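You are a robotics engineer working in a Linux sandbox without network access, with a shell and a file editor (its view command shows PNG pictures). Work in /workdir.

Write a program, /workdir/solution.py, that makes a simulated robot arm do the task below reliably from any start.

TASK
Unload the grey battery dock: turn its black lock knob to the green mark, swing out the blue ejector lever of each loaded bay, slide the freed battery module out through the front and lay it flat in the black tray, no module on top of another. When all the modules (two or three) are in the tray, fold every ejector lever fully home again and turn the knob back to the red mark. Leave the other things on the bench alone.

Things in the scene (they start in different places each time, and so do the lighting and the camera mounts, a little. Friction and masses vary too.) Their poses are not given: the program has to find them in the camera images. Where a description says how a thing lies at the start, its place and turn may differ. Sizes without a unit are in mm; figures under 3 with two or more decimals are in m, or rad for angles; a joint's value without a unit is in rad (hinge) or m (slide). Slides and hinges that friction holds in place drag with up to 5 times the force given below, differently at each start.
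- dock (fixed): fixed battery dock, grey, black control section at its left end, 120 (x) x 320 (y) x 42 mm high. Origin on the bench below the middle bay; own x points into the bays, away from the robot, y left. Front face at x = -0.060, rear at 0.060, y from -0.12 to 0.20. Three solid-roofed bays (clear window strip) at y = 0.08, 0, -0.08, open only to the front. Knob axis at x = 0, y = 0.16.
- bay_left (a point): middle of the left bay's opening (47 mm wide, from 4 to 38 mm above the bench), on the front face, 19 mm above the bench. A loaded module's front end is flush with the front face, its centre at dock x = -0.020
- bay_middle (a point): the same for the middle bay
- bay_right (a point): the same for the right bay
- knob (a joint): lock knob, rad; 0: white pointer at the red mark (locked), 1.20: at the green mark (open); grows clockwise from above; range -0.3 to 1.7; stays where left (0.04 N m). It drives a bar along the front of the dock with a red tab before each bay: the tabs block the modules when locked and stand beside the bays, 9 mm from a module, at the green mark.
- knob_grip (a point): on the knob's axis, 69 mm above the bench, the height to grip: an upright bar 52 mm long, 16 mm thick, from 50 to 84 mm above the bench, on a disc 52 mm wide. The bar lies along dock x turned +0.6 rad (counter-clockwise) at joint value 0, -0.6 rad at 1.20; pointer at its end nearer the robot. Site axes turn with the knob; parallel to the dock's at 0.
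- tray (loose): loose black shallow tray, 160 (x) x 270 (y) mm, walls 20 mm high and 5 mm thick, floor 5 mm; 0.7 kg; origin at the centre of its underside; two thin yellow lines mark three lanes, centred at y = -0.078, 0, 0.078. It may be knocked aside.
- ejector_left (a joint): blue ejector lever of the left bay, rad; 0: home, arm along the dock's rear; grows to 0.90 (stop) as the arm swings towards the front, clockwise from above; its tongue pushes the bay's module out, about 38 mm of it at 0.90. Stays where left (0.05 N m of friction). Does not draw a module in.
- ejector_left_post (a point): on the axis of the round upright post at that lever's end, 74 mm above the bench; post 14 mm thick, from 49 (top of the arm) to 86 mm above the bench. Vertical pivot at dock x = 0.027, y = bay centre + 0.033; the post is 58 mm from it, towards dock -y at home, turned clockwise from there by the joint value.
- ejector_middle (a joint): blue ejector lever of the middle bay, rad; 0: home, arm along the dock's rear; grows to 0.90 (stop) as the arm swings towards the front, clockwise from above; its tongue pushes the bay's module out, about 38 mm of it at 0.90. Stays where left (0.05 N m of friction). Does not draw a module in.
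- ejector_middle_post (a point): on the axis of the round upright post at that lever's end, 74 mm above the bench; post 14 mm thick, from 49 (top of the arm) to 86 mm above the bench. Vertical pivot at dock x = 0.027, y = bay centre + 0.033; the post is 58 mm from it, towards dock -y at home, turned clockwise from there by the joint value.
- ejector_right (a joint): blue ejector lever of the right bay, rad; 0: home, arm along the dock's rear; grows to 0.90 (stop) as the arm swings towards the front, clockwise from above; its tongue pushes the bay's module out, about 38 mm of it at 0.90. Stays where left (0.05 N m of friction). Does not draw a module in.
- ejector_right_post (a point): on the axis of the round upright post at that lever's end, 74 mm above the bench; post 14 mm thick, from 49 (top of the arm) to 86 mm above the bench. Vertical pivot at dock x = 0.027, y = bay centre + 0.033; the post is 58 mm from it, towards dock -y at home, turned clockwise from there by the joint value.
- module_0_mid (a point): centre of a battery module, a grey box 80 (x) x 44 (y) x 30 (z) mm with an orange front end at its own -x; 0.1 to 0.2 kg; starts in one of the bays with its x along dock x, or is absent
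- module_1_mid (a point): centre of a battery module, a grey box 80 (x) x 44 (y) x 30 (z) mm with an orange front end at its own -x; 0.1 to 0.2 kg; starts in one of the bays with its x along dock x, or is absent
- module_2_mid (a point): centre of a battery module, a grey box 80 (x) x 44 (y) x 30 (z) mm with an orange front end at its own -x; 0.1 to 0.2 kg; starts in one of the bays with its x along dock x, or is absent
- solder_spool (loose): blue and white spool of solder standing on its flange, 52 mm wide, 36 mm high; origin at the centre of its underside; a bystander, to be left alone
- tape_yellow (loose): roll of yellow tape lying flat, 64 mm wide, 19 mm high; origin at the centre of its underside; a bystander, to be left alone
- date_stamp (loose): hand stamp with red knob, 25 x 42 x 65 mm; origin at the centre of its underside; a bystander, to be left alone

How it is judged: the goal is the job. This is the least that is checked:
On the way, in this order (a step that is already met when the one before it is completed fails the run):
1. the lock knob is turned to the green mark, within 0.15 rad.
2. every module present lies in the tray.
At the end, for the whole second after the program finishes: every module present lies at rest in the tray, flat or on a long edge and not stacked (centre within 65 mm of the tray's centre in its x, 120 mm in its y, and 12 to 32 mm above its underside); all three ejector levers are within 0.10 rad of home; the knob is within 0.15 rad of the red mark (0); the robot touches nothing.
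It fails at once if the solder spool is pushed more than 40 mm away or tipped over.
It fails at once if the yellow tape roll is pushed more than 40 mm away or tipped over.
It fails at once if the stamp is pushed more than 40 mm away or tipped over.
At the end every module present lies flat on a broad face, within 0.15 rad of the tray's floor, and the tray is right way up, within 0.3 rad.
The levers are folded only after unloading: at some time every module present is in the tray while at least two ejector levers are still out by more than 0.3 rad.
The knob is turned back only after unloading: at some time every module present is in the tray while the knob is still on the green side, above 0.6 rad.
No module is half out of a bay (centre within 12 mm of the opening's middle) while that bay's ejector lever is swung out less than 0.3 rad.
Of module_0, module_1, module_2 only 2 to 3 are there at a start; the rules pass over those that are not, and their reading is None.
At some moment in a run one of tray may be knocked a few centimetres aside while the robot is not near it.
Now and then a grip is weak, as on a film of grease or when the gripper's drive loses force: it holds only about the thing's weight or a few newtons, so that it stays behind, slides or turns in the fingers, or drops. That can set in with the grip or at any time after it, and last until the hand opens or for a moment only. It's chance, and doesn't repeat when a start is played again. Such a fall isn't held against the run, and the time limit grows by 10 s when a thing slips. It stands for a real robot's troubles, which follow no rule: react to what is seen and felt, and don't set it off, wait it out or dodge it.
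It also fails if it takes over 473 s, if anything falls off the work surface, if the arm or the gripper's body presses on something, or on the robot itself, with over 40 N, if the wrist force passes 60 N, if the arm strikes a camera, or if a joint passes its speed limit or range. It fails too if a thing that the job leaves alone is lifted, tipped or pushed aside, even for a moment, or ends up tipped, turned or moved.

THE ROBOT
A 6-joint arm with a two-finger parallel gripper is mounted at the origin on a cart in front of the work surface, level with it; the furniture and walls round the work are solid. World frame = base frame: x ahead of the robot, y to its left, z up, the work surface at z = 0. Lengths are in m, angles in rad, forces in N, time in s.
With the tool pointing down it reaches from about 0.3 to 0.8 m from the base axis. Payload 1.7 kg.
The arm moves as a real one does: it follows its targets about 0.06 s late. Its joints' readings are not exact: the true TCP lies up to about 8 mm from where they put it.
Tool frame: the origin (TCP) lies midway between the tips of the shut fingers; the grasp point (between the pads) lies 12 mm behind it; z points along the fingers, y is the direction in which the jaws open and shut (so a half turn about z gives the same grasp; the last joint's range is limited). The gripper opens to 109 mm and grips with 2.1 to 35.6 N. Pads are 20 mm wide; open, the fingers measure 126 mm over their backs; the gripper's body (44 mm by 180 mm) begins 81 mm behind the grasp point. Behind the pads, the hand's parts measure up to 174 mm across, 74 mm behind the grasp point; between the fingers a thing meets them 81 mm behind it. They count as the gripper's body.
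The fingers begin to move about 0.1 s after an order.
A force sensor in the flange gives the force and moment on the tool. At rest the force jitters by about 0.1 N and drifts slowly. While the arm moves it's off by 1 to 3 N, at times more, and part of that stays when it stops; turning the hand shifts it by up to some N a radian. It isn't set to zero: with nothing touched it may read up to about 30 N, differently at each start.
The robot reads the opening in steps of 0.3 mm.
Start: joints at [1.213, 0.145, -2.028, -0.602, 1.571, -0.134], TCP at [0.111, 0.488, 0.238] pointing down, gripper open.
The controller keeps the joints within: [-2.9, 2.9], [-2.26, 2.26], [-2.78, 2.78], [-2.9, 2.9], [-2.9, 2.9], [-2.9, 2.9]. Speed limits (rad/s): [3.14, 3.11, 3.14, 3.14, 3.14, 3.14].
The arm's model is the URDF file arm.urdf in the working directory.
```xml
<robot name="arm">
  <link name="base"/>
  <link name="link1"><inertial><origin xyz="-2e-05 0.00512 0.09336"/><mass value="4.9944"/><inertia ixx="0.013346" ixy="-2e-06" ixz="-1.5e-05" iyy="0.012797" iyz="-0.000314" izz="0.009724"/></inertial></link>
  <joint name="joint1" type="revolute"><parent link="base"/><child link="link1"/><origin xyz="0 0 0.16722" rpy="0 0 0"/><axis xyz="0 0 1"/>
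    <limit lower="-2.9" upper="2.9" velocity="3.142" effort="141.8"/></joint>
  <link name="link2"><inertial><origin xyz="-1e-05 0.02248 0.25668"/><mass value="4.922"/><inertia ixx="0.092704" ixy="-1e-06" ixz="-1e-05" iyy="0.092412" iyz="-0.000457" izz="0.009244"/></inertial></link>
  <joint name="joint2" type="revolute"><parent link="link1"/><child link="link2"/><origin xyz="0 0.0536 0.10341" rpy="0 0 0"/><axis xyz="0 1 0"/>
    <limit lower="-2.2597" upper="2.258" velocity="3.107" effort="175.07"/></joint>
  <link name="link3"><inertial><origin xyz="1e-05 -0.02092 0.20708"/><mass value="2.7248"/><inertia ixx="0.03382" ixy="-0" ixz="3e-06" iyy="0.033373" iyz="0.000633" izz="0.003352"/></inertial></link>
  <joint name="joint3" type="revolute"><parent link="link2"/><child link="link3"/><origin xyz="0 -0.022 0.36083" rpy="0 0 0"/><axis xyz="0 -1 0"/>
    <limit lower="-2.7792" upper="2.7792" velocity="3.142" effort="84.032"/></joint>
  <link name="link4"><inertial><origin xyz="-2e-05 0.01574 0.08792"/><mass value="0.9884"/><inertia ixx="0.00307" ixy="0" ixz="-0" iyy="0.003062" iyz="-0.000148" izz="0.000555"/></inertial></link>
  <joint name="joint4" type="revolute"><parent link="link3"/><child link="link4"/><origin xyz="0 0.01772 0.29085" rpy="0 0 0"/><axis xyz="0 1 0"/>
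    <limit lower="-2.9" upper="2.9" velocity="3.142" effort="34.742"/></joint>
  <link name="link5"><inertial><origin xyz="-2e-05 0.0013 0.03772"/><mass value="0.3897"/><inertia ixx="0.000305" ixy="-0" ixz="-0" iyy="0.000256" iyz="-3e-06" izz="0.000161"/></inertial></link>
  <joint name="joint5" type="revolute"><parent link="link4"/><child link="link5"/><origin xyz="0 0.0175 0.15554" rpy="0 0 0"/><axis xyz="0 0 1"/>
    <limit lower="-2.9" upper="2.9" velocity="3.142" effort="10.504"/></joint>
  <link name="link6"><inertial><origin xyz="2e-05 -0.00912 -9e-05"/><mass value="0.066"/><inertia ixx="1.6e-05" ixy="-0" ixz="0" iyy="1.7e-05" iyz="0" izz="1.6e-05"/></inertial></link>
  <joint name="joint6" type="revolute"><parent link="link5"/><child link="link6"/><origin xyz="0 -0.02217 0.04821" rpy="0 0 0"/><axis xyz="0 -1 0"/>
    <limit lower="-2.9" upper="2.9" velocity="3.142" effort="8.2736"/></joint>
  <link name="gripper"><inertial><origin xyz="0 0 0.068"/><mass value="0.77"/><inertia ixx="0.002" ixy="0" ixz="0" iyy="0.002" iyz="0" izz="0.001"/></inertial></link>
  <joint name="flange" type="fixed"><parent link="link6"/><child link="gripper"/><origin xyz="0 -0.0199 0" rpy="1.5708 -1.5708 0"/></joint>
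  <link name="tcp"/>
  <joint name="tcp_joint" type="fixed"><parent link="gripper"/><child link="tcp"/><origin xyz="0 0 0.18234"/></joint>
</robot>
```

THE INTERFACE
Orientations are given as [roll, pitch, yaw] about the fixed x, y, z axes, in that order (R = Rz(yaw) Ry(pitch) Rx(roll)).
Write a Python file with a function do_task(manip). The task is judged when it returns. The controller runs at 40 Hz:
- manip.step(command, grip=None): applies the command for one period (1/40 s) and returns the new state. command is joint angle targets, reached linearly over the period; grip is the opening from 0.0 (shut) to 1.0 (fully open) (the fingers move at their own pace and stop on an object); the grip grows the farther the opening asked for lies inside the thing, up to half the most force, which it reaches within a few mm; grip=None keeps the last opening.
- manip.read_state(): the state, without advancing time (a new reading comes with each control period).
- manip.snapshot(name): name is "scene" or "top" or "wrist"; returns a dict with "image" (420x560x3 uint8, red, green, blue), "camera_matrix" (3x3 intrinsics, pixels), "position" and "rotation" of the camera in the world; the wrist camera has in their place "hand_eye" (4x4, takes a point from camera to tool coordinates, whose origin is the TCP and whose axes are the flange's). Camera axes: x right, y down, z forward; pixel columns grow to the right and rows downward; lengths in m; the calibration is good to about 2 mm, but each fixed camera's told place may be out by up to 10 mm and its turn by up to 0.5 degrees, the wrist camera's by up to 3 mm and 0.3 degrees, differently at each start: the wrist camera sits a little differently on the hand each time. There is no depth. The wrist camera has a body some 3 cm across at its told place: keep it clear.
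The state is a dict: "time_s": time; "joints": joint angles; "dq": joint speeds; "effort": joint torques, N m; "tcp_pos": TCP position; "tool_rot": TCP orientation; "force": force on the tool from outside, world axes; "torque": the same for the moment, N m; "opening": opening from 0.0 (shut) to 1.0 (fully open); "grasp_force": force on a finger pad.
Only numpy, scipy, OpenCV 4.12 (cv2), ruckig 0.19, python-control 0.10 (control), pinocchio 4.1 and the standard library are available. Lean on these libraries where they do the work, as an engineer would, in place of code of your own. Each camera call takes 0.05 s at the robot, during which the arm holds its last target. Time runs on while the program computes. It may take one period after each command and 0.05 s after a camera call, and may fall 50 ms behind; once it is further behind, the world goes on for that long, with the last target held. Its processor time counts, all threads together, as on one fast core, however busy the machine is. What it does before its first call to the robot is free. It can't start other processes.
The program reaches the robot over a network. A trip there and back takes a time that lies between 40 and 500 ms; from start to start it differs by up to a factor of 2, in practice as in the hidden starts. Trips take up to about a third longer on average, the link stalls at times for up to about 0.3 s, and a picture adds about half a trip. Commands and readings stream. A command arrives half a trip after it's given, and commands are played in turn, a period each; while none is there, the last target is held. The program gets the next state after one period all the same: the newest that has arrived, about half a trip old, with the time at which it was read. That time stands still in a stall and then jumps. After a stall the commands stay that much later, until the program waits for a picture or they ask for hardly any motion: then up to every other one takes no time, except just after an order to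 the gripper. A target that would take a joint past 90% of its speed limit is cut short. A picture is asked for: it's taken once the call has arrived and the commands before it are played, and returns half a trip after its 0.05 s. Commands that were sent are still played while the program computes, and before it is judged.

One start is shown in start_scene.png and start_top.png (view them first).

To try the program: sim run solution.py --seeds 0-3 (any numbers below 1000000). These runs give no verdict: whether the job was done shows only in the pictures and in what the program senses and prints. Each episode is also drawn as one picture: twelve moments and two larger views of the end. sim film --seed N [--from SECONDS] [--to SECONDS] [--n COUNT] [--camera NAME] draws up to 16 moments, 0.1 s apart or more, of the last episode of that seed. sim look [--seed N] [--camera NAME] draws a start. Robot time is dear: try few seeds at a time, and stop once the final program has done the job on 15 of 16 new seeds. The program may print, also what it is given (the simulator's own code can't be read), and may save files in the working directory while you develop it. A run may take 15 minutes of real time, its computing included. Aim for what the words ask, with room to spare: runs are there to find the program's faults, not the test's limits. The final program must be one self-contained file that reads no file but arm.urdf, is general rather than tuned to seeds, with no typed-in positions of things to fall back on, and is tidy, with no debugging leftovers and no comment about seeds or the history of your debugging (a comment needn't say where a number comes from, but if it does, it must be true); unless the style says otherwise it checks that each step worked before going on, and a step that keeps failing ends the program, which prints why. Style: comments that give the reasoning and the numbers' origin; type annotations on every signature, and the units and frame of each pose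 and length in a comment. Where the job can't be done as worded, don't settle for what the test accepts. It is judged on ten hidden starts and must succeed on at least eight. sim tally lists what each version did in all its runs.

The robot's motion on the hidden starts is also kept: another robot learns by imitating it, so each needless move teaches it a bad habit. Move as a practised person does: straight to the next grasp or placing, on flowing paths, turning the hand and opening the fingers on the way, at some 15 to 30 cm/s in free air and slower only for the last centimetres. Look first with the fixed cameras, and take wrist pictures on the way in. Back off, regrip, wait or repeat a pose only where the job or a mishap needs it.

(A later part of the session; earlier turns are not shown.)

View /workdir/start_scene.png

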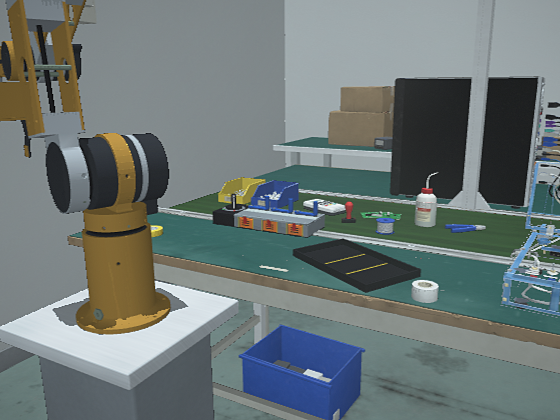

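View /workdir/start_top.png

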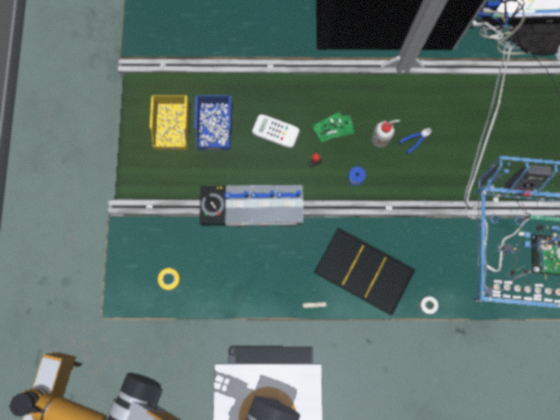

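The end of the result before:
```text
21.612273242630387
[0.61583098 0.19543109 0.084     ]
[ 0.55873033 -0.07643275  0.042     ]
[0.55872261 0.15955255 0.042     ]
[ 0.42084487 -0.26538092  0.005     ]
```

```bash
cd /workdir; cat > dev/probe1.py <<'E'
exec(open('/workdir/dev/base.py').read())
def do_task(m):
    a=A(m)
    a.snap('top'); a.snap('scene'); a.snap('wrist')
    a.go([.56,.16,.20,0.3],2.5,1.0); a.snap('wrist');a.snap('wrist')
    a.go([.60,.19,.12,0.6],1.5,0.4); a.snap('wrist'); a.snap('scene')
    a.go([.58,.08,.14,0.0],1.5,0.4); a.snap('wrist')
    a.go([.50,.04,.12,0.0],1.5,0.6); a.snap('wrist');a.snap('scene')
    a.go([.45,.04,.12,0.0],1.0,0.0); a.snap('wrist')
    a.go([.42,-.26,.12,0.0],2,0.6); a.snap('wrist');a.snap('top');a.snap('scene')
    pickle.dump((a.pics,a.log),open("/workdir/data/p1.pkl","wb"))
E
sim run dev/probe1.py --seeds 0; python3 - <<'E'
import pickle,cv2,numpy as np
p,l=pickle.load(open('/workdir/data/p1.pkl','rb'))
w=[x['image'][...,::-1] for x in p[3:]]+[p[0]['image'][...,::-1]]
cv2.imwrite('/workdir/data/m.png',np.vstack([np.hstack(w[i:i+3]) for i in range(0,12,3)]))
for x in p: print(x['name'],x['state']['time_s'],x['cmd'],x['state']['tcp_pos'].round(4),x['state']['force'].round(1),x['state']['opening'])
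E
```

View /workdir/data/m.png

```text
seed 0: ran (18.96 s)
  peaks (forces smoothed over 0.04 s; joint_speed as a share of its limit): {'wrist_N': 0.6, 'joint_speed': 0.28}
seed 0 drawn, picture: /workdir/pics/film_2_0.png
1 run
top 0.375 [0.11078485 0.4871054  0.23765803 1.34700208] [0.1108 0.4871 0.2377] [ 2.8  4.6 -7.6] 1.001093951093951
scene 0.9333 [0.11078485 0.4871054  0.23765803 1.34700208] [0.1108 0.4871 0.2377] [ 2.8  4.7 -8. ] 1.001093951093951
wrist 1.475 [0.11078485 0.4871054  0.23765803 1.34700208] [0.1108 0.4871 0.2377] [ 2.7  4.5 -7.9] 1.001093951093951
wrist 4.525 [0.56 0.16 0.2  0.3 ] [0.5599 0.1601 0.2005] [ 7.8  0.5 -8.3] 1.001093951093951
wrist 5.0667 [0.56 0.16 0.2  0.3 ] [0.5601 0.1601 0.2   ] [ 7.3  0.3 -8.3] 1.001093951093951
wrist 7.1083 [0.6  0.19 0.12 0.6 ] [0.6001 0.19   0.1201] [ 6.   2.6 -8. ] 0.39922779922779916
scene 7.6583 [0.6  0.19 0.12 0.6 ] [0.6001 0.19   0.1201] [ 6.3  2.7 -7.9] 0.39922779922779916
wrist 9.7083 [0.58 0.08 0.14 0.  ] [0.58   0.0802 0.1398] [ 8.2 -1.9 -8.5] 0.39922779922779916
wrist 11.7583 [0.5  0.04 0.12 0.  ] [0.5  0.04 0.12] [ 8.4 -1.2 -8.2] 0.5988416988416988
scene 12.3167 [0.5  0.04 0.12 0.  ] [0.5  0.04 0.12] [ 8.6 -1.3 -8.4] 0.5988416988416988
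wrist 13.8583 [0.45 0.04 0.12 0.  ] [0.45   0.04   0.1202] [ 8.5 -2.3 -8.3] 0.003024453024453024
wrist 16.4 [ 0.42 -0.26  0.12  0.  ] [ 0.42   -0.2599  0.1202] [ 7.6 -1.4 -8.1] 0.5988416988416988
top 16.9583 [ 0.42 -0.26  0.12  0.  ] [ 0.42   -0.2599  0.1199] [ 7.9 -1.1 -8.5] 0.5988416988416988
scene 17.4917 [ 0.42 -0.26  0.12  0.  ] [ 0.42   -0.2599  0.1199] [ 7.9 -1.3 -8.4] 0.5988416988416988
```

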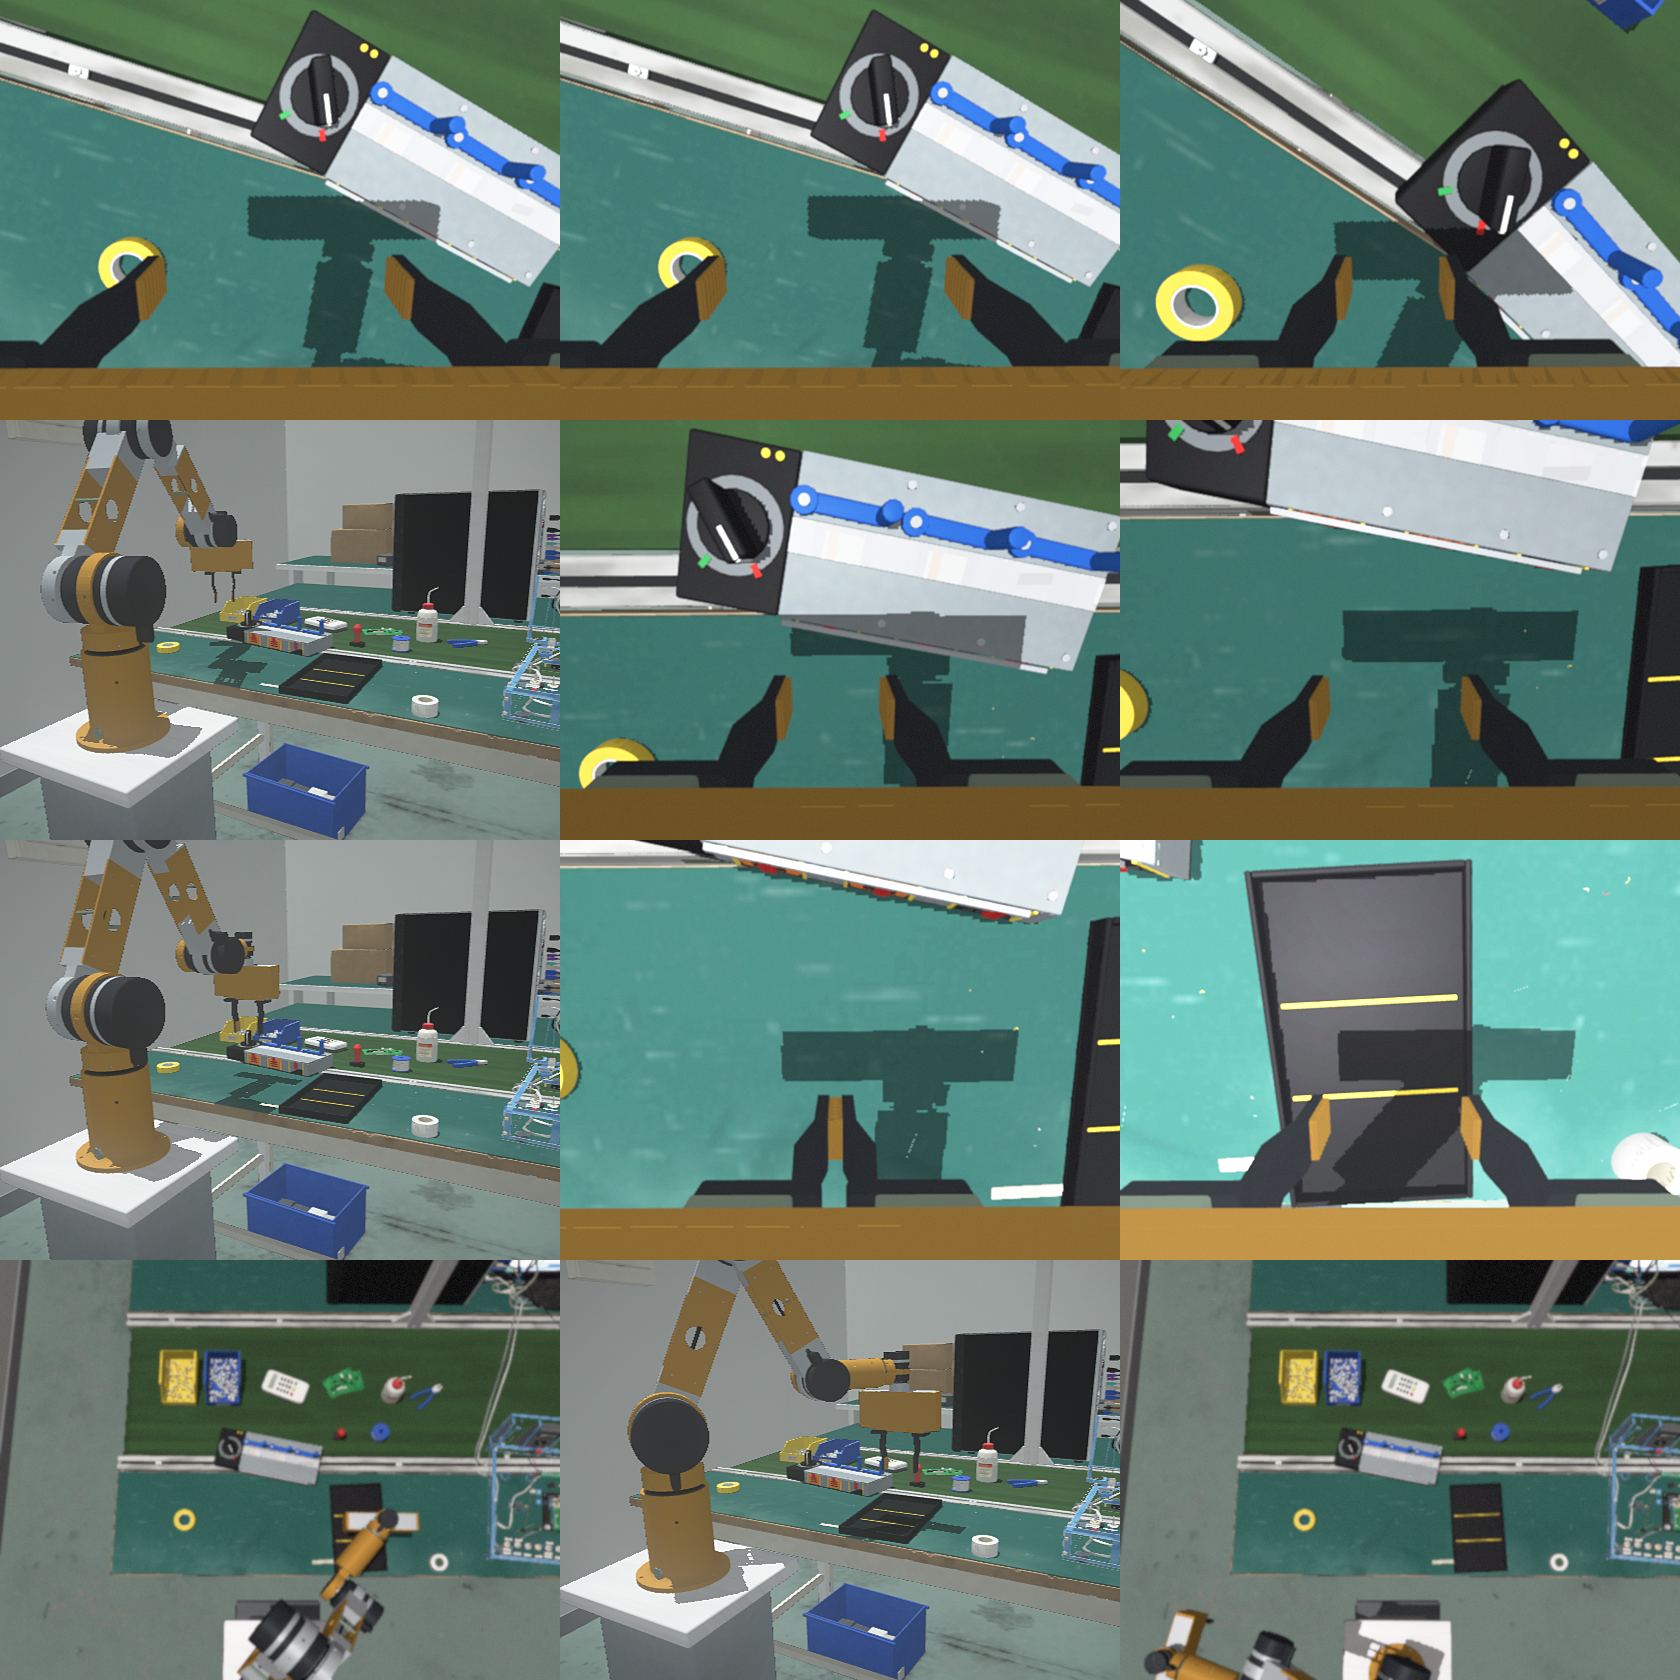

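```bash
cd /workdir; python3 - <<'E'
import pickle,cv2,numpy as np
p,l=pickle.load(open('/workdir/data/p1.pkl','rb'))
cv2.imwrite('/workdir/data/m.png',cv2.resize(p[7]['image'][...,::-1],None,fx=3,fy=3,interpolation=cv2.INTER_CUBIC))
a=cv2.resize(p[1]['image'][170:280,195:415,::-1],None,fx=7,fy=7,interpolation=cv2.INTER_CUBIC)
b=cv2.resize(p[10]['image'][230:370,170:390,::-1],None,fx=7,fy=7,interpolation=cv2.INTER_CUBIC)
cv2.imwrite('/workdir/data/z.png',np.vstack([a,b]))
for pp,s in l[::12]: print(s['time_s'],pp.round(3),s['tcp_pos'].round(3),s['force'].round(1),round(s['opening'],2))
E
```

View /workdir/data/m.png

View /workdir/data/z.png

```text
1.5 [0.111 0.487 0.238 1.347] [0.111 0.487 0.238] [ 2.7  4.6 -7.8] 1.0
1.8 [0.119 0.481 0.237 1.328] [0.111 0.487 0.238] [ 3.   4.6 -7.8] 1.0
2.1 [0.157 0.453 0.234 1.239] [0.113 0.485 0.236] [ 1.7  5.2 -8.2] 1.0
2.4 [0.231 0.4   0.228 1.067] [0.143 0.463 0.235] [ 2.5  5.3 -8.8] 1.0
2.7 [0.327 0.33  0.22  0.843] [0.207 0.416 0.23 ] [ 3.4  5.7 -9.4] 1.0
3.0 [0.425 0.258 0.211 0.614] [0.299 0.349 0.225] [ 4.4  1.9 -6.9] 1.0
3.3083 [0.504 0.201 0.205 0.432] [0.4   0.273 0.214] [ 7.6  1.2 -8.4] 1.0
3.6 [0.548 0.169 0.201 0.328] [0.485 0.213 0.208] [ 6.3  1.  -9.4] 1.0
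3.9 [0.56 0.16 0.2  0.3 ] [0.539 0.173 0.204] [ 7.8  0.2 -8.9] 1.0
5.2917 [0.561 0.161 0.198 0.308] [0.56 0.16 0.2 ] [ 7.1  0.2 -8. ] 1.0
5.6 [0.569 0.167 0.181 0.371] [0.56  0.16  0.199] [ 6.9  0.4 -7.8] 0.91
5.8917 [0.584 0.178 0.153 0.478] [0.566 0.163 0.187] [ 7.6 -0.6 -7.2] 0.5
6.1917 [0.596 0.187 0.128 0.569] [0.579 0.174 0.16 ] [ 7.1  0.1 -7.5] 0.4
6.4917 [0.6  0.19 0.12 0.6 ] [0.593 0.185 0.132] [ 6.1  1.8 -8.5] 0.4
7.8833 [0.599 0.187 0.121 0.584] [0.6  0.19 0.12] [ 6.2  2.2 -7.9] 0.4
8.1833 [0.595 0.164 0.125 0.459] [0.6  0.19 0.12] [ 6.3  2.4 -7.8] 0.4
8.4833 [0.588 0.125 0.132 0.244] [0.597 0.174 0.122] [ 7.1  1.7 -7.4] 0.4
8.7833 [0.582 0.091 0.138 0.062] [0.59  0.137 0.129] [ 9.2  0.8 -7.8] 0.4
9.0917 [0.58  0.08  0.14  0.001] [0.584 0.098 0.137] [ 7.5 -1.2 -7.6] 0.4
9.9333 [0.578 0.079 0.139 0.   ] [0.58 0.08 0.14] [ 8.  -2.  -8.2] 0.4
10.2333 [0.561 0.071 0.135 0.   ] [0.58 0.08 0.14] [ 8.3 -1.7 -8. ] 0.48
10.5333 [0.533 0.056 0.128 0.   ] [0.567 0.074 0.137] [ 8.6 -1.9 -7.7] 0.6
10.8333 [0.508 0.044 0.122 0.   ] [0.54 0.06 0.13] [ 8.1 -1.7 -8.1] 0.6
11.1333 [0.5  0.04 0.12 0.  ] [0.513 0.047 0.124] [ 7.8 -2.  -7.7] 0.6
12.5333 [0.496 0.04  0.12  0.   ] [0.5  0.04 0.12] [ 8.6 -1.1 -8.2] 0.6
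12.8417 [0.473 0.04  0.12  0.   ] [0.499 0.04  0.12 ] [ 8.7 -1.6 -7.8] 0.51
13.1333 [0.452 0.04  0.12  0.   ] [0.48 0.04 0.12] [ 8.3 -2.  -7.6] 0.1
13.975 [0.45  0.039 0.12  0.   ] [0.45 0.04 0.12] [ 8.5 -2.2 -8. ] 0.0
14.275 [0.448 0.02  0.12  0.   ] [0.45 0.04 0.12] [ 8.7 -2.2 -8.1] 0.0
14.575 [ 0.442 -0.036  0.12   0.   ] [0.449 0.029 0.119] [ 8.4 -1.2 -7.8] 0.36
14.875 [ 0.434 -0.117  0.12   0.   ] [ 0.444 -0.018  0.12 ] [ 8.6 -2.  -9. ] 0.6
15.175 [ 0.426 -0.195  0.12   0.   ] [ 0.435 -0.094  0.121] [ 8.2 -0.4 -7.7] 0.6
15.475 [ 0.421 -0.245  0.12   0.   ] [ 0.428 -0.176  0.123] [ 8.  -2.1 -7.7] 0.6
15.7833 [ 0.42 -0.26  0.12  0.  ] [ 0.421 -0.238  0.122] [ 8.5 -1.3 -8.2] 0.6
```

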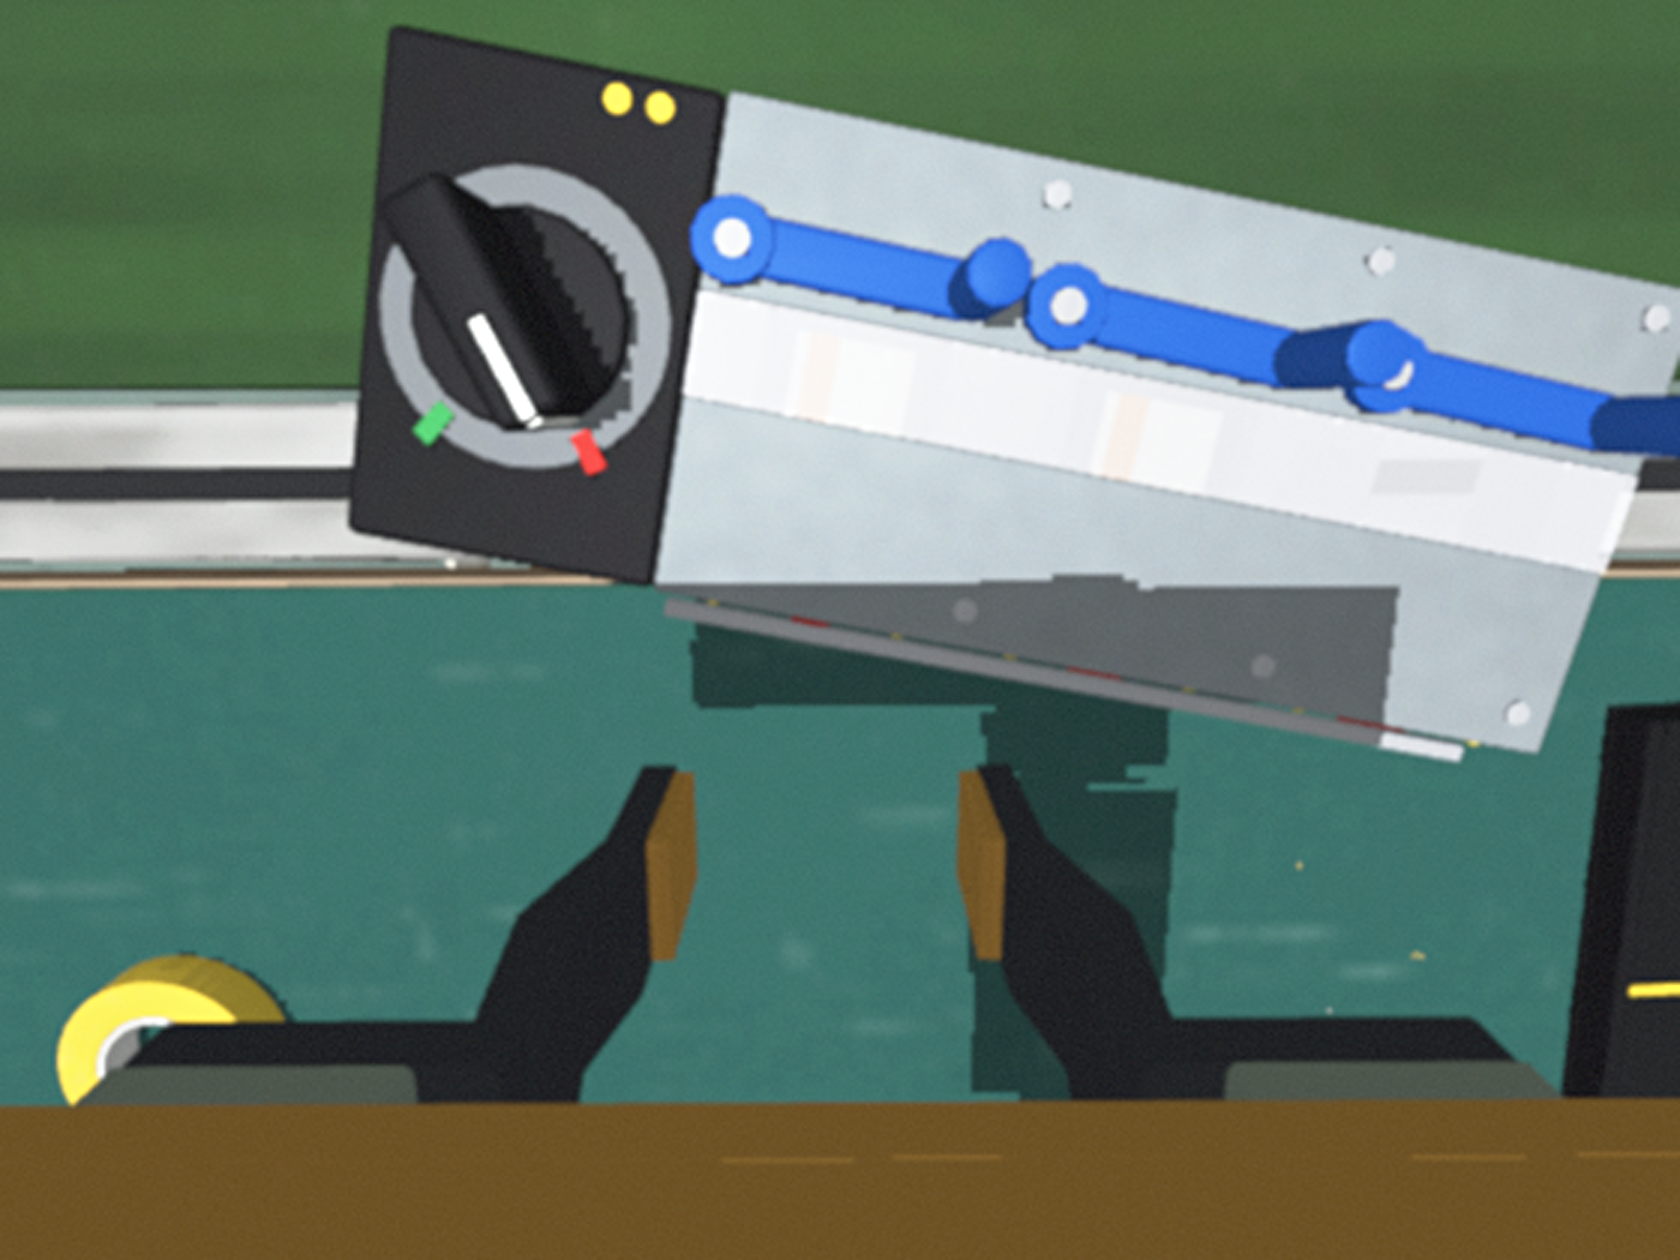

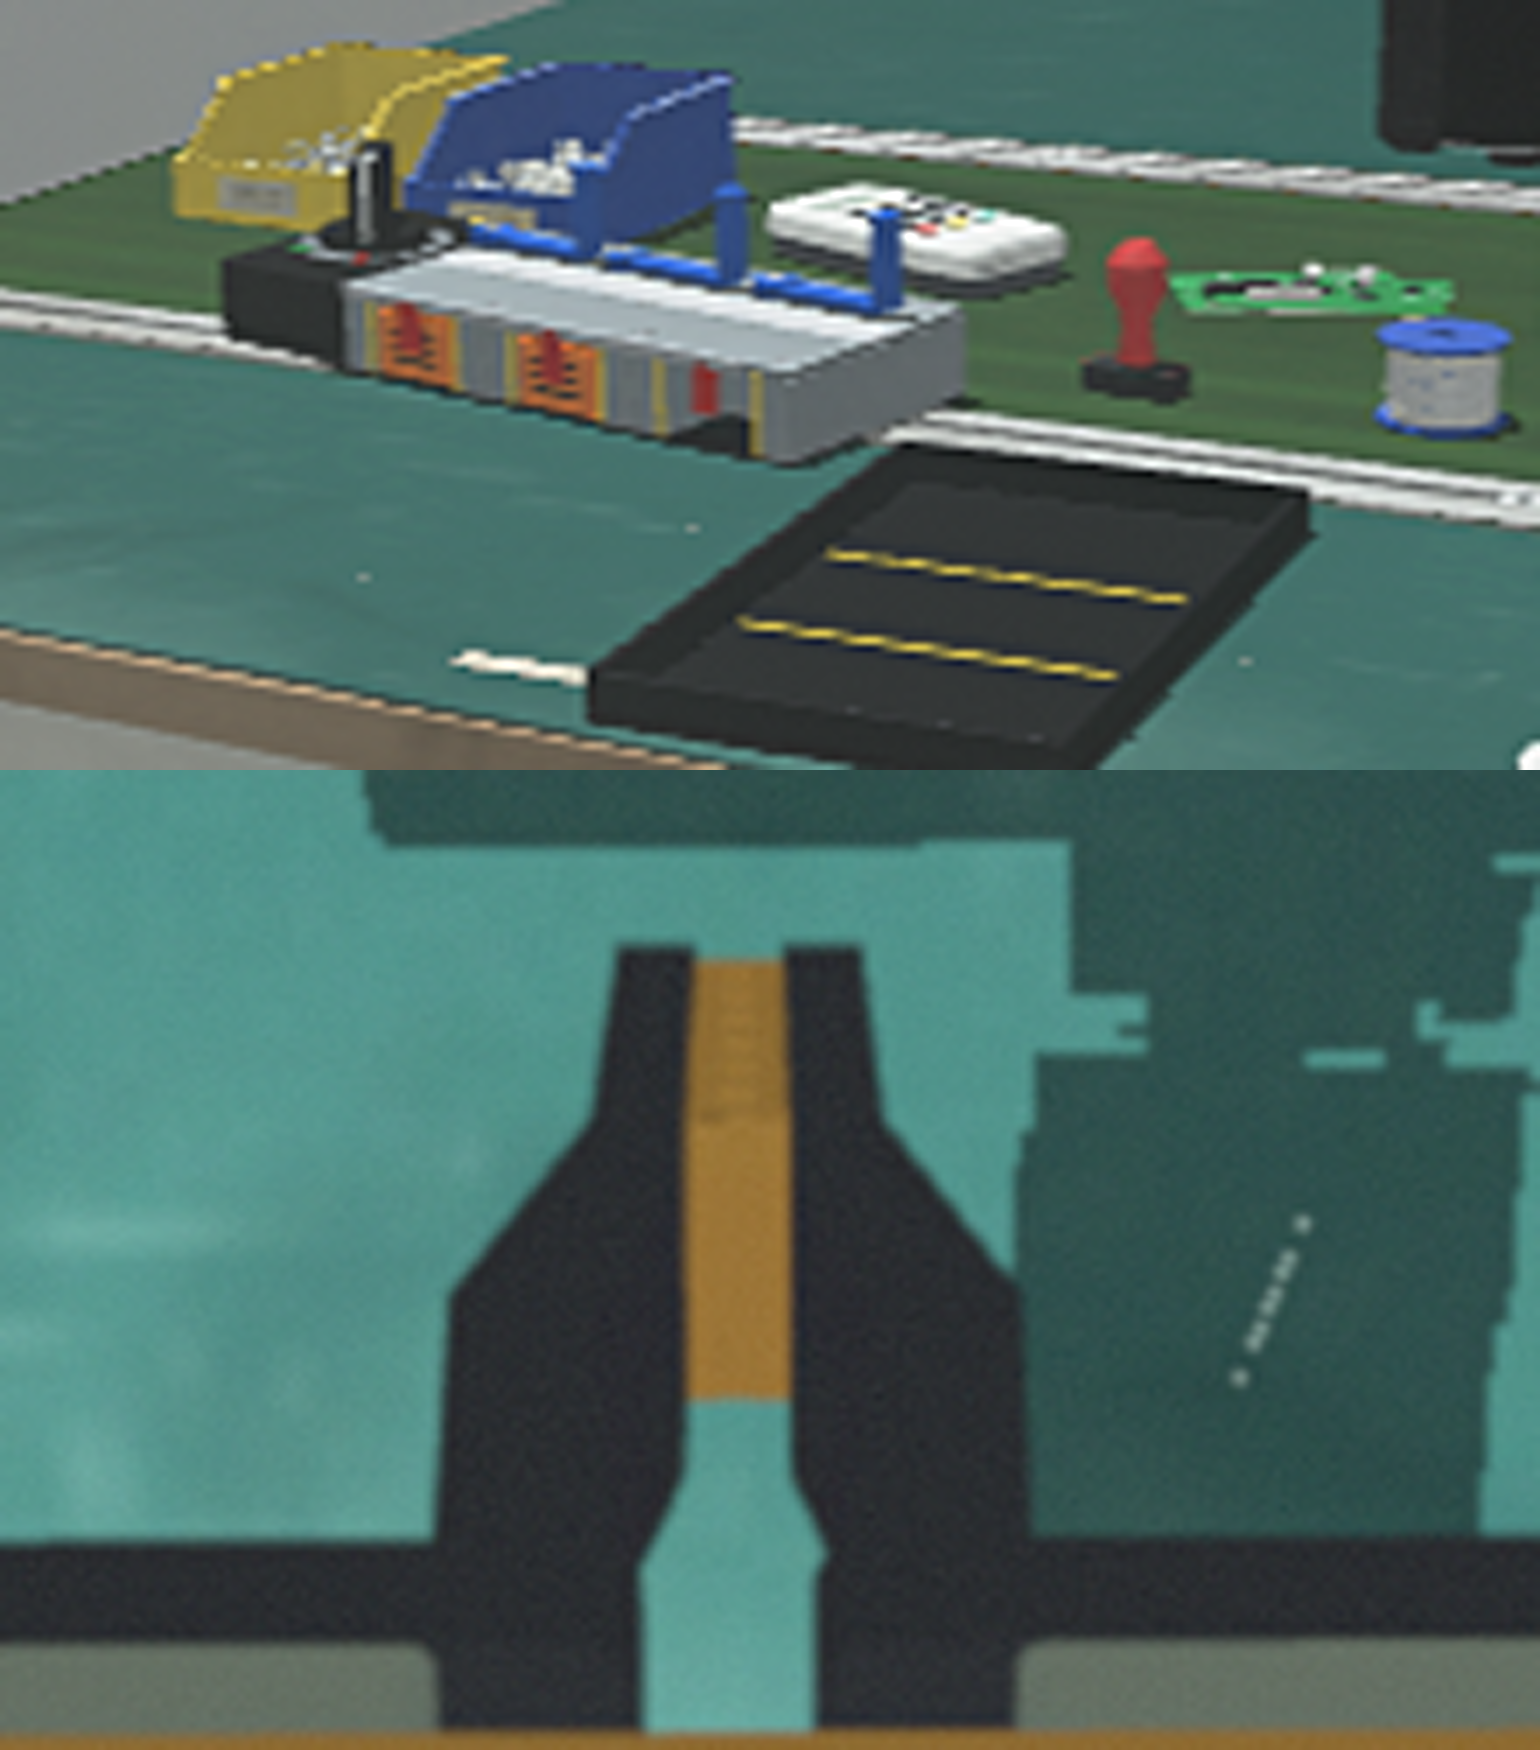

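```bash
cd /workdir; cat > dev/an1.py <<'E'
exec(open('/workdir/dev/base.py').read())
p,l=pickle.load(open('/workdir/data/p1.pkl','rb'))
def proj(d,P):
    X=(np.linalg.inv(d['hand_eye'])@np.c_[P,np.ones(len(P))].T)[:3]; u=d['camera_matrix']@X; return (u[:2]/u[2]).T
out=[]
for i in (3,7,10):
    d=p[i]; w=d['state']['opening']*.109/2
    P=np.array([[x,s*y,z] for x in(-.01,.01) for y in (w,) for z in (0,-.024) for s in(-1,1)])
    im=cv2.resize(d['image'][240:340,120:440,::-1],None,fx=5,fy=5,interpolation=cv2.INTER_CUBIC)
    for u in proj(d,P): cv2.circle(im,tuple(((u-[120,240]+.5)*5).astype(int)),2,(0,0,255),-1)
    out.append(im)
cv2.imwrite('data/m.png',np.vstack(out))
for i in (3,5,7,8,11):
    im=p[i]['image']; hsv=cv2.cvtColor(im,cv2.COLOR_RGB2HSV)
    print(i,'pad',im[295,405 if i==3 else 330], 'body',im[400,100])
im=p[7]['image']
for n,(u,v) in dict(cap=(243,79),blue=(290,88),red=(196,150),green=(144,141),led=(205,33),ring=(175,60),black=(150,30),ptr=(168,124),grey=(300,60),bench=(100,250),belt=(50,50),shadow=(300,225),pad=(225,295),finger=(190,320)).items(): print(n,im[v,u],cv2.cvtColor(im,cv2.COLOR_RGB2HSV)[v,u])
E
python3 dev/an1.py
```

View /workdir/data/m.png

```text
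3 pad [125  94  44] body [127  97  45]
5 pad [124  91  40] body [130  96  43]
7 pad [118  86  38] body [108  83  36]
8 pad [31 60 56] body [110  81  37]
11 pad [58 59 63] body [195 149  72]
cap [247 249 251] [105   4 251]
blue [ 68 134 242] [109 183 242]
red [251  83  78] [  1 176 251]
green [ 96 219 127] [ 68 143 219]
led [254 251 107] [ 29 148 254]
ring [171 179 183] [100  17 183]
black [53 50 52] [160  14  53]
ptr [255 255 255] [  0   0 255]
grey [201 213 220] [101  22 220]
bench [ 64 119 112] [ 86 118 119]
belt [ 74 106  70] [ 57  87 106]
shadow [36 64 59] [ 85 112  64]
pad [116  86  42] [ 18 163 116]
finger [37 37 40] [120  19  40]
```

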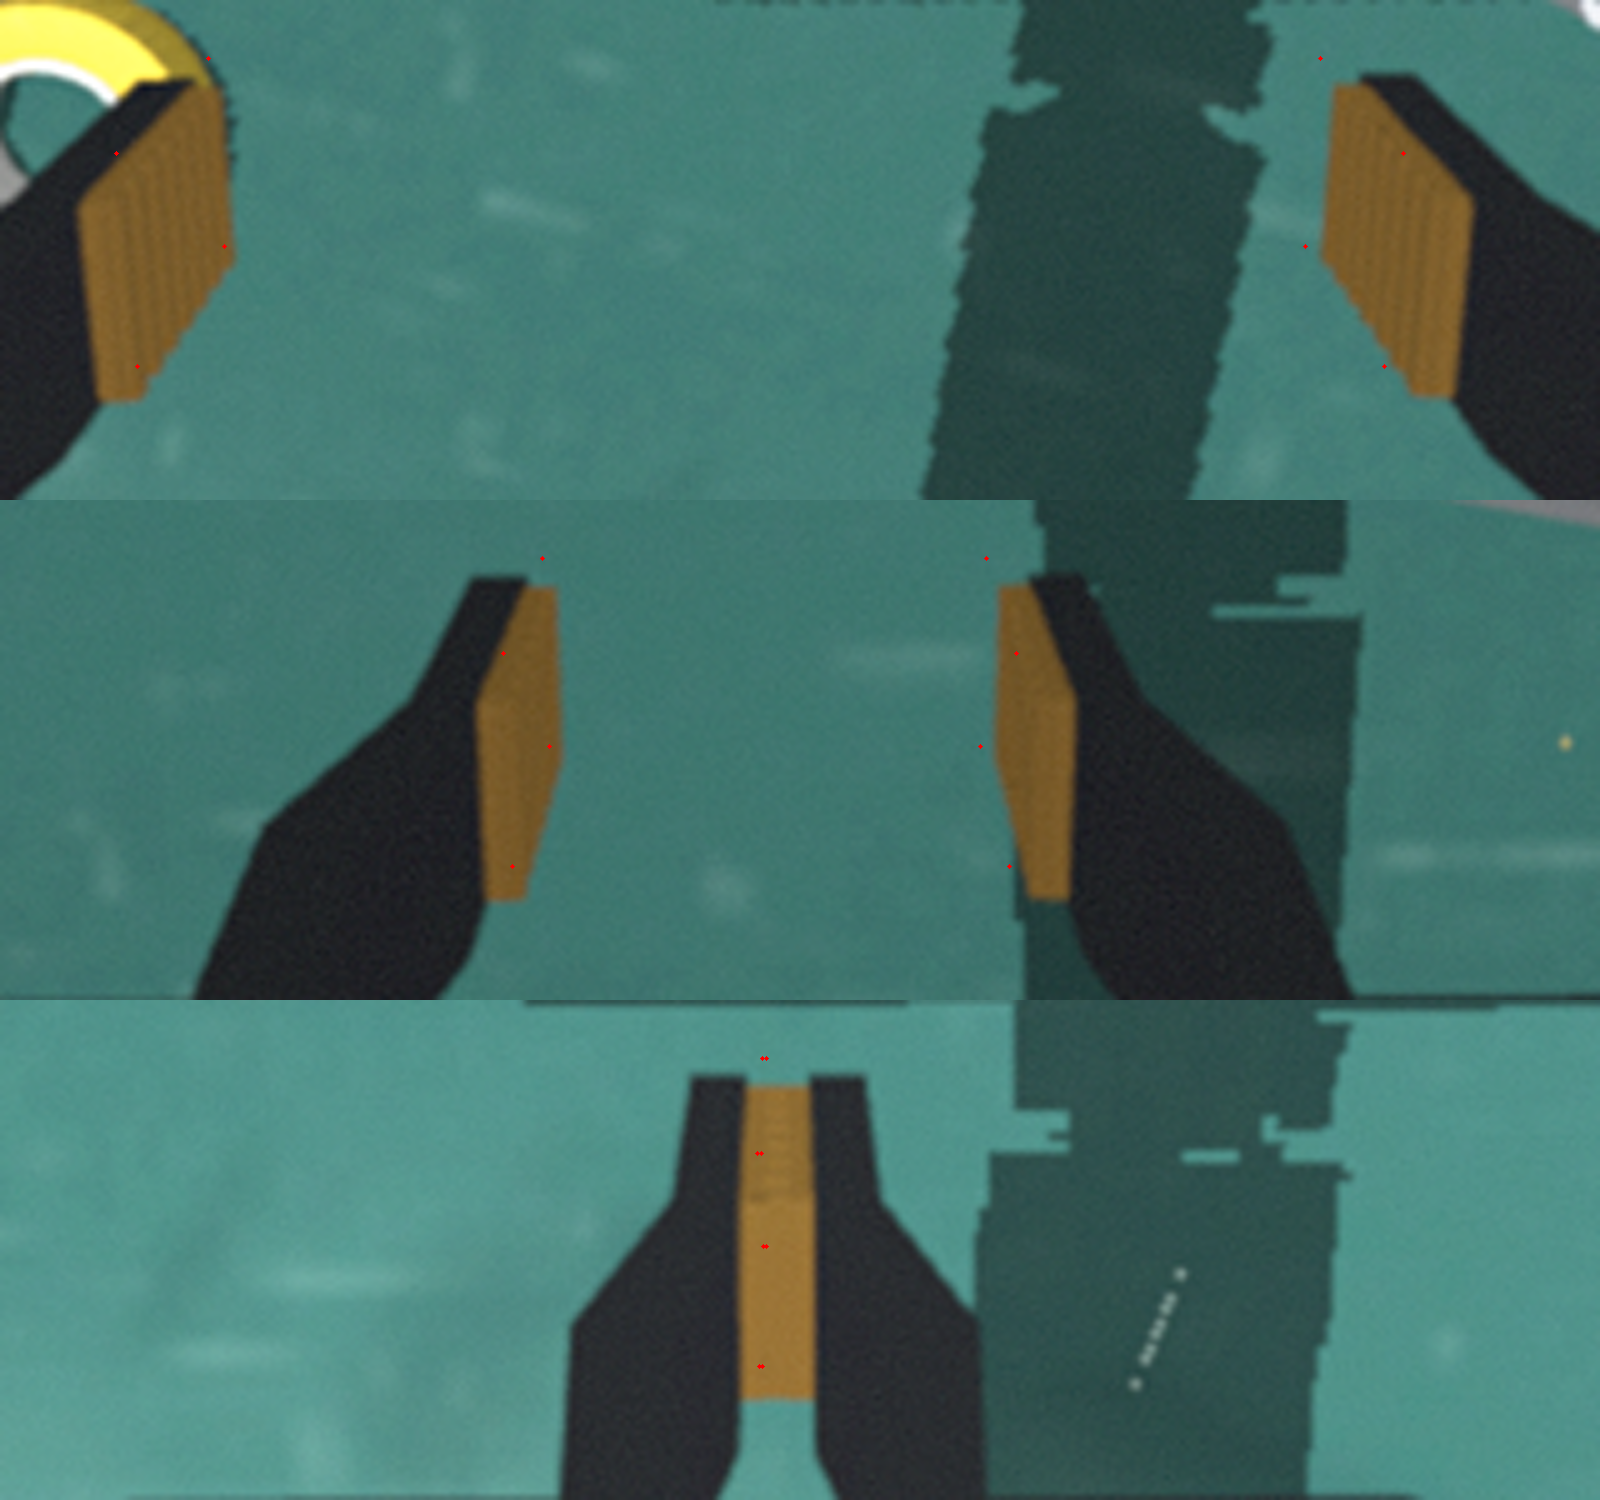

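```bash
cd /workdir; cat > dev/an2.py <<'E'
exec(open('/workdir/dev/base.py').read())
from scipy.optimize import least_squares
p,l=pickle.load(open('/workdir/data/p1.pkl','rb'))
def proj(K,T,P):
    X=(np.linalg.inv(T)@np.c_[P,np.ones(len(P))].T)[:3]; u=K@X; return (u[:2]/u[2]).T
# pads
C=[]
for i in (3,5,7,8,11):
    d=p[i]; hsv=cv2.cvtColor(d['image'],cv2.COLOR_RGB2HSV)
    m=cv2.inRange(hsv,(11,90,60),(23,255,255)); m[:240]=0; m[340:]=0
    m=cv2.morphologyEx(m,cv2.MORPH_OPEN,np.ones((3,3)))
    cs=sorted(cv2.findContours(m,cv2.RETR_EXTERNAL,cv2.CHAIN_APPROX_NONE)[0],key=cv2.contourArea)[-2:]
    cs=sorted(cs,key=lambda c:c[:,0,0].mean()); C.append((d,cs)); print([ (cv2.contourArea(c),c[:,0].mean(0)) for c in cs])
def res(v):
    r=[]
    for d,cs in C:
        T=d['hand_eye'].copy(); T[:3,3]+=v[:3]*1e-3; w=d['state']['opening']*.109/2
        for s,c in zip((-1,1),cs):
            P=np.array([[x*v[3]*1e-3,s*(w+y),z] for x in(-1,1) for y in (v[6]*1e-3,v[4]*1e-3) for z in (0,-v[5]*1e-3)])
            h=cv2.convexHull(proj(d['camera_matrix'],T,P).astype(np.float32))
            r+=[cv2.pointPolygonTest(h,(float(a),float(b)),True)-0.5 for a,b in c[:,0]]
    return np.array(r)
s=least_squares(res,[1,1,1,10,3,24,.1],loss='soft_l1',diff_step=1e-2); print(s.x,s.fun.std())
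# landmarks
def blobs(im):
    hsv=cv2.cvtColor(im,cv2.COLOR_RGB2HSV); o={}
    blue=cv2.inRange(hsv,(100,100,50),(120,255,255))
    ms=dict(red=cv2.inRange(hsv,(0,110,70),(7,255,255))|cv2.inRange(hsv,(172,110,70),(180,255,255)),green=cv2.inRange(hsv,(60,100,130),(75,255,255)),led=cv2.inRange(hsv,(24,90,130),(35,255,255)),cap=255-blue)
    for k,m in ms.items():
        n,lab,st,c=cv2.connectedComponentsWithStats(m)
        o[k]=[(c[j].round(1),st[j,4]) for j in range(1,n) if 25<st[j,4]<400]
    return o
for i in (4,5,7,8): print(i,blobs(p[i]['image']))
E
python3 dev/an2.py
```

```text
[(1249.5, array([150.58865248, 289.08510638])), (1209.0, array([399.25362319, 288.05797101]))]
[(754.0, array([223.21323529, 288.        ])), (744.0, array([326.61029412, 288.        ]))]
[(733.0, array([223.02985075, 288.5       ])), (701.5, array([326.82222222, 288.24444444]))]
[(897.5, array([198.94074074, 288.27407407])), (898.5, array([350.7810219 , 288.22627737]))]
[(956.0, array([199.20588235, 289.02205882])), (951.5, array([350.34306569, 287.67883212]))]
[ 1.2244597  -1.36788444  1.84404786  9.08142973  3.15866142 27.08406163
 -0.17990366] 0.4416624483447598
4 {'red': [(array([322.1, 135.6]), np.int32(84))], 'green': [(array([284.3, 114.4]), np.int32(70))], 'led': [(array([363.9,  47.2]), np.int32(63)), (array([373.9,  53. ]), np.int32(66))], 'cap': [(array([382.3,  92.4]), np.int32(84)), (array([458.5, 136.9]), np.int32(75)), (array([529.4, 181.2]), np.int32(29))]}
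5 {'red': [(array([360.7, 227.7]), np.int32(109))], 'green': [(array([324.4, 190.6]), np.int32(100))], 'led': [(array([443.9, 142.9]), np.int32(90)), (array([453. , 153.4]), np.int32(86))], 'cap': [(array([479.3,   1.3]), np.int32(36)), (array([448.9, 203.4]), np.int32(120)), (array([514.4, 281.7]), np.int32(28))]}
7 {'red': [(array([196.1, 150.9]), np.int32(115))], 'green': [(array([143.8, 140.9]), np.int32(99))], 'led': [(array([205.5,  32.4]), np.int32(92)), (array([219.6,  35.2]), np.int32(89)), (array([551.1, 329.4]), np.int32(76))], 'cap': [(array([243.6,  78.9]), np.int32(132)), (array([355.6, 101.5]), np.int32(120)), (array([466.4, 125.6]), np.int32(45))]}
8 {'red': [(array([117.1,  24.6]), np.int32(172))], 'green': [(array([55.5, 11.6]), np.int32(146))], 'led': [(array([543.6, 258.4]), np.int32(159)), (array([546.8, 338.6]), np.int32(118))], 'cap': []}
```

```bash
cd /workdir; cat >> dev/an2.py <<'E'
obs={4:dict(red=(322.1,135.6),green=(284.3,114.4),l0=(363.9,47.2),l1=(373.9,53),c0=(382.3,92.4),c1=(458.5,136.9)),
5:dict(red=(360.7,227.7),green=(324.4,190.6),l0=(443.9,142.9),l1=(453,153.4),c0=(448.9,203.4)),
7:dict(red=(196.1,150.9),green=(143.8,140.9),l0=(205.5,32.4),l1=(219.6,35.2),c0=(243.6,78.9),c1=(355.6,101.5),k0=(391/3-.33,25/3-.33),k1=(348/3-.33,527/3-.33),k2=(1539/3-.33,752/3-.33),k3=(728/3-.33,92/3-.33),k4=(654/3-.33,583/3-.33)),
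8:dict(red=(117.1,24.6),green=(55.5,11.6))}
def res2(v):
    r=[]
    L=dict(red=[-v[4]*np.cos(.6),.16-v[4]*np.sin(.6),v[5]],green=[-v[4]*np.cos(.6),.16+v[4]*np.sin(.6),v[5]],l0=[v[6],v[7],v[9]],l1=[v[6],v[8],v[9]],c0=[.027,.113,v[10]],c1=[.027,.033,v[10]],
     k0=[.06,.2,.042],k1=[-.06,.2,.042],k2=[-.06,-.12,.042],k3=[.06,.12,.042],k4=[-.06,.12,.042])
    D=np.eye(4); D[:3,:3]=Rot.from_euler('xyz',[v[11],v[12],v[3]]).as_matrix(); D[:3,3]=v[:3]
    for i,o in obs.items():
        d=p[i]; H=d['hand_eye'].copy(); H[:3,3]+=s.x[:3]*1e-3
        T=np.linalg.inv(D)@fk(d['state']['joints'])@H
        r+=list((proj(d['camera_matrix'],T,np.array([L[k] for k in o]))-np.array(list(o.values()))).ravel())
    return r
t=least_squares(res2,[.62,.05,0,-.2,.035,.043,.05,.14,.13,.043,.05,0,0]); print(t.x.round(4),t.fun.round(1))
E
python3 dev/an2.py | tail -6
```

```text
8 {'red': [(array([117.1,  24.6]), np.int32(172))], 'green': [(array([55.5, 11.6]), np.int32(146))], 'led': [(array([543.6, 258.4]), np.int32(159)), (array([546.8, 338.6]), np.int32(118))], 'cap': []}
[ 0.6357 -0.0038 -0.01   -0.1869  0.0344  0.0483  0.0527  0.1448  0.1348
  0.0476  0.0542 -0.0097  0.0101] [ 0.  -0.6 -0.1 -0.3  0.5 -0.4  0.4 -0.4  0.1 -0.4  0.9 -0.3 -0.9  0.6
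 -1.4  0.  -0.5  0.4 -0.6  0.3 -1.3 -0.2 -0.5 -0.3 -0.3 -0.3 -0.1 -0.2
 -0.  -0.1  0.  -0.3  0.6 -0.5  0.1 -0.8  0.5  1.1 -0.4  0.2  1.   0.
  0.6  1.5  0.5 -0.8  0.3 -0.3]
```

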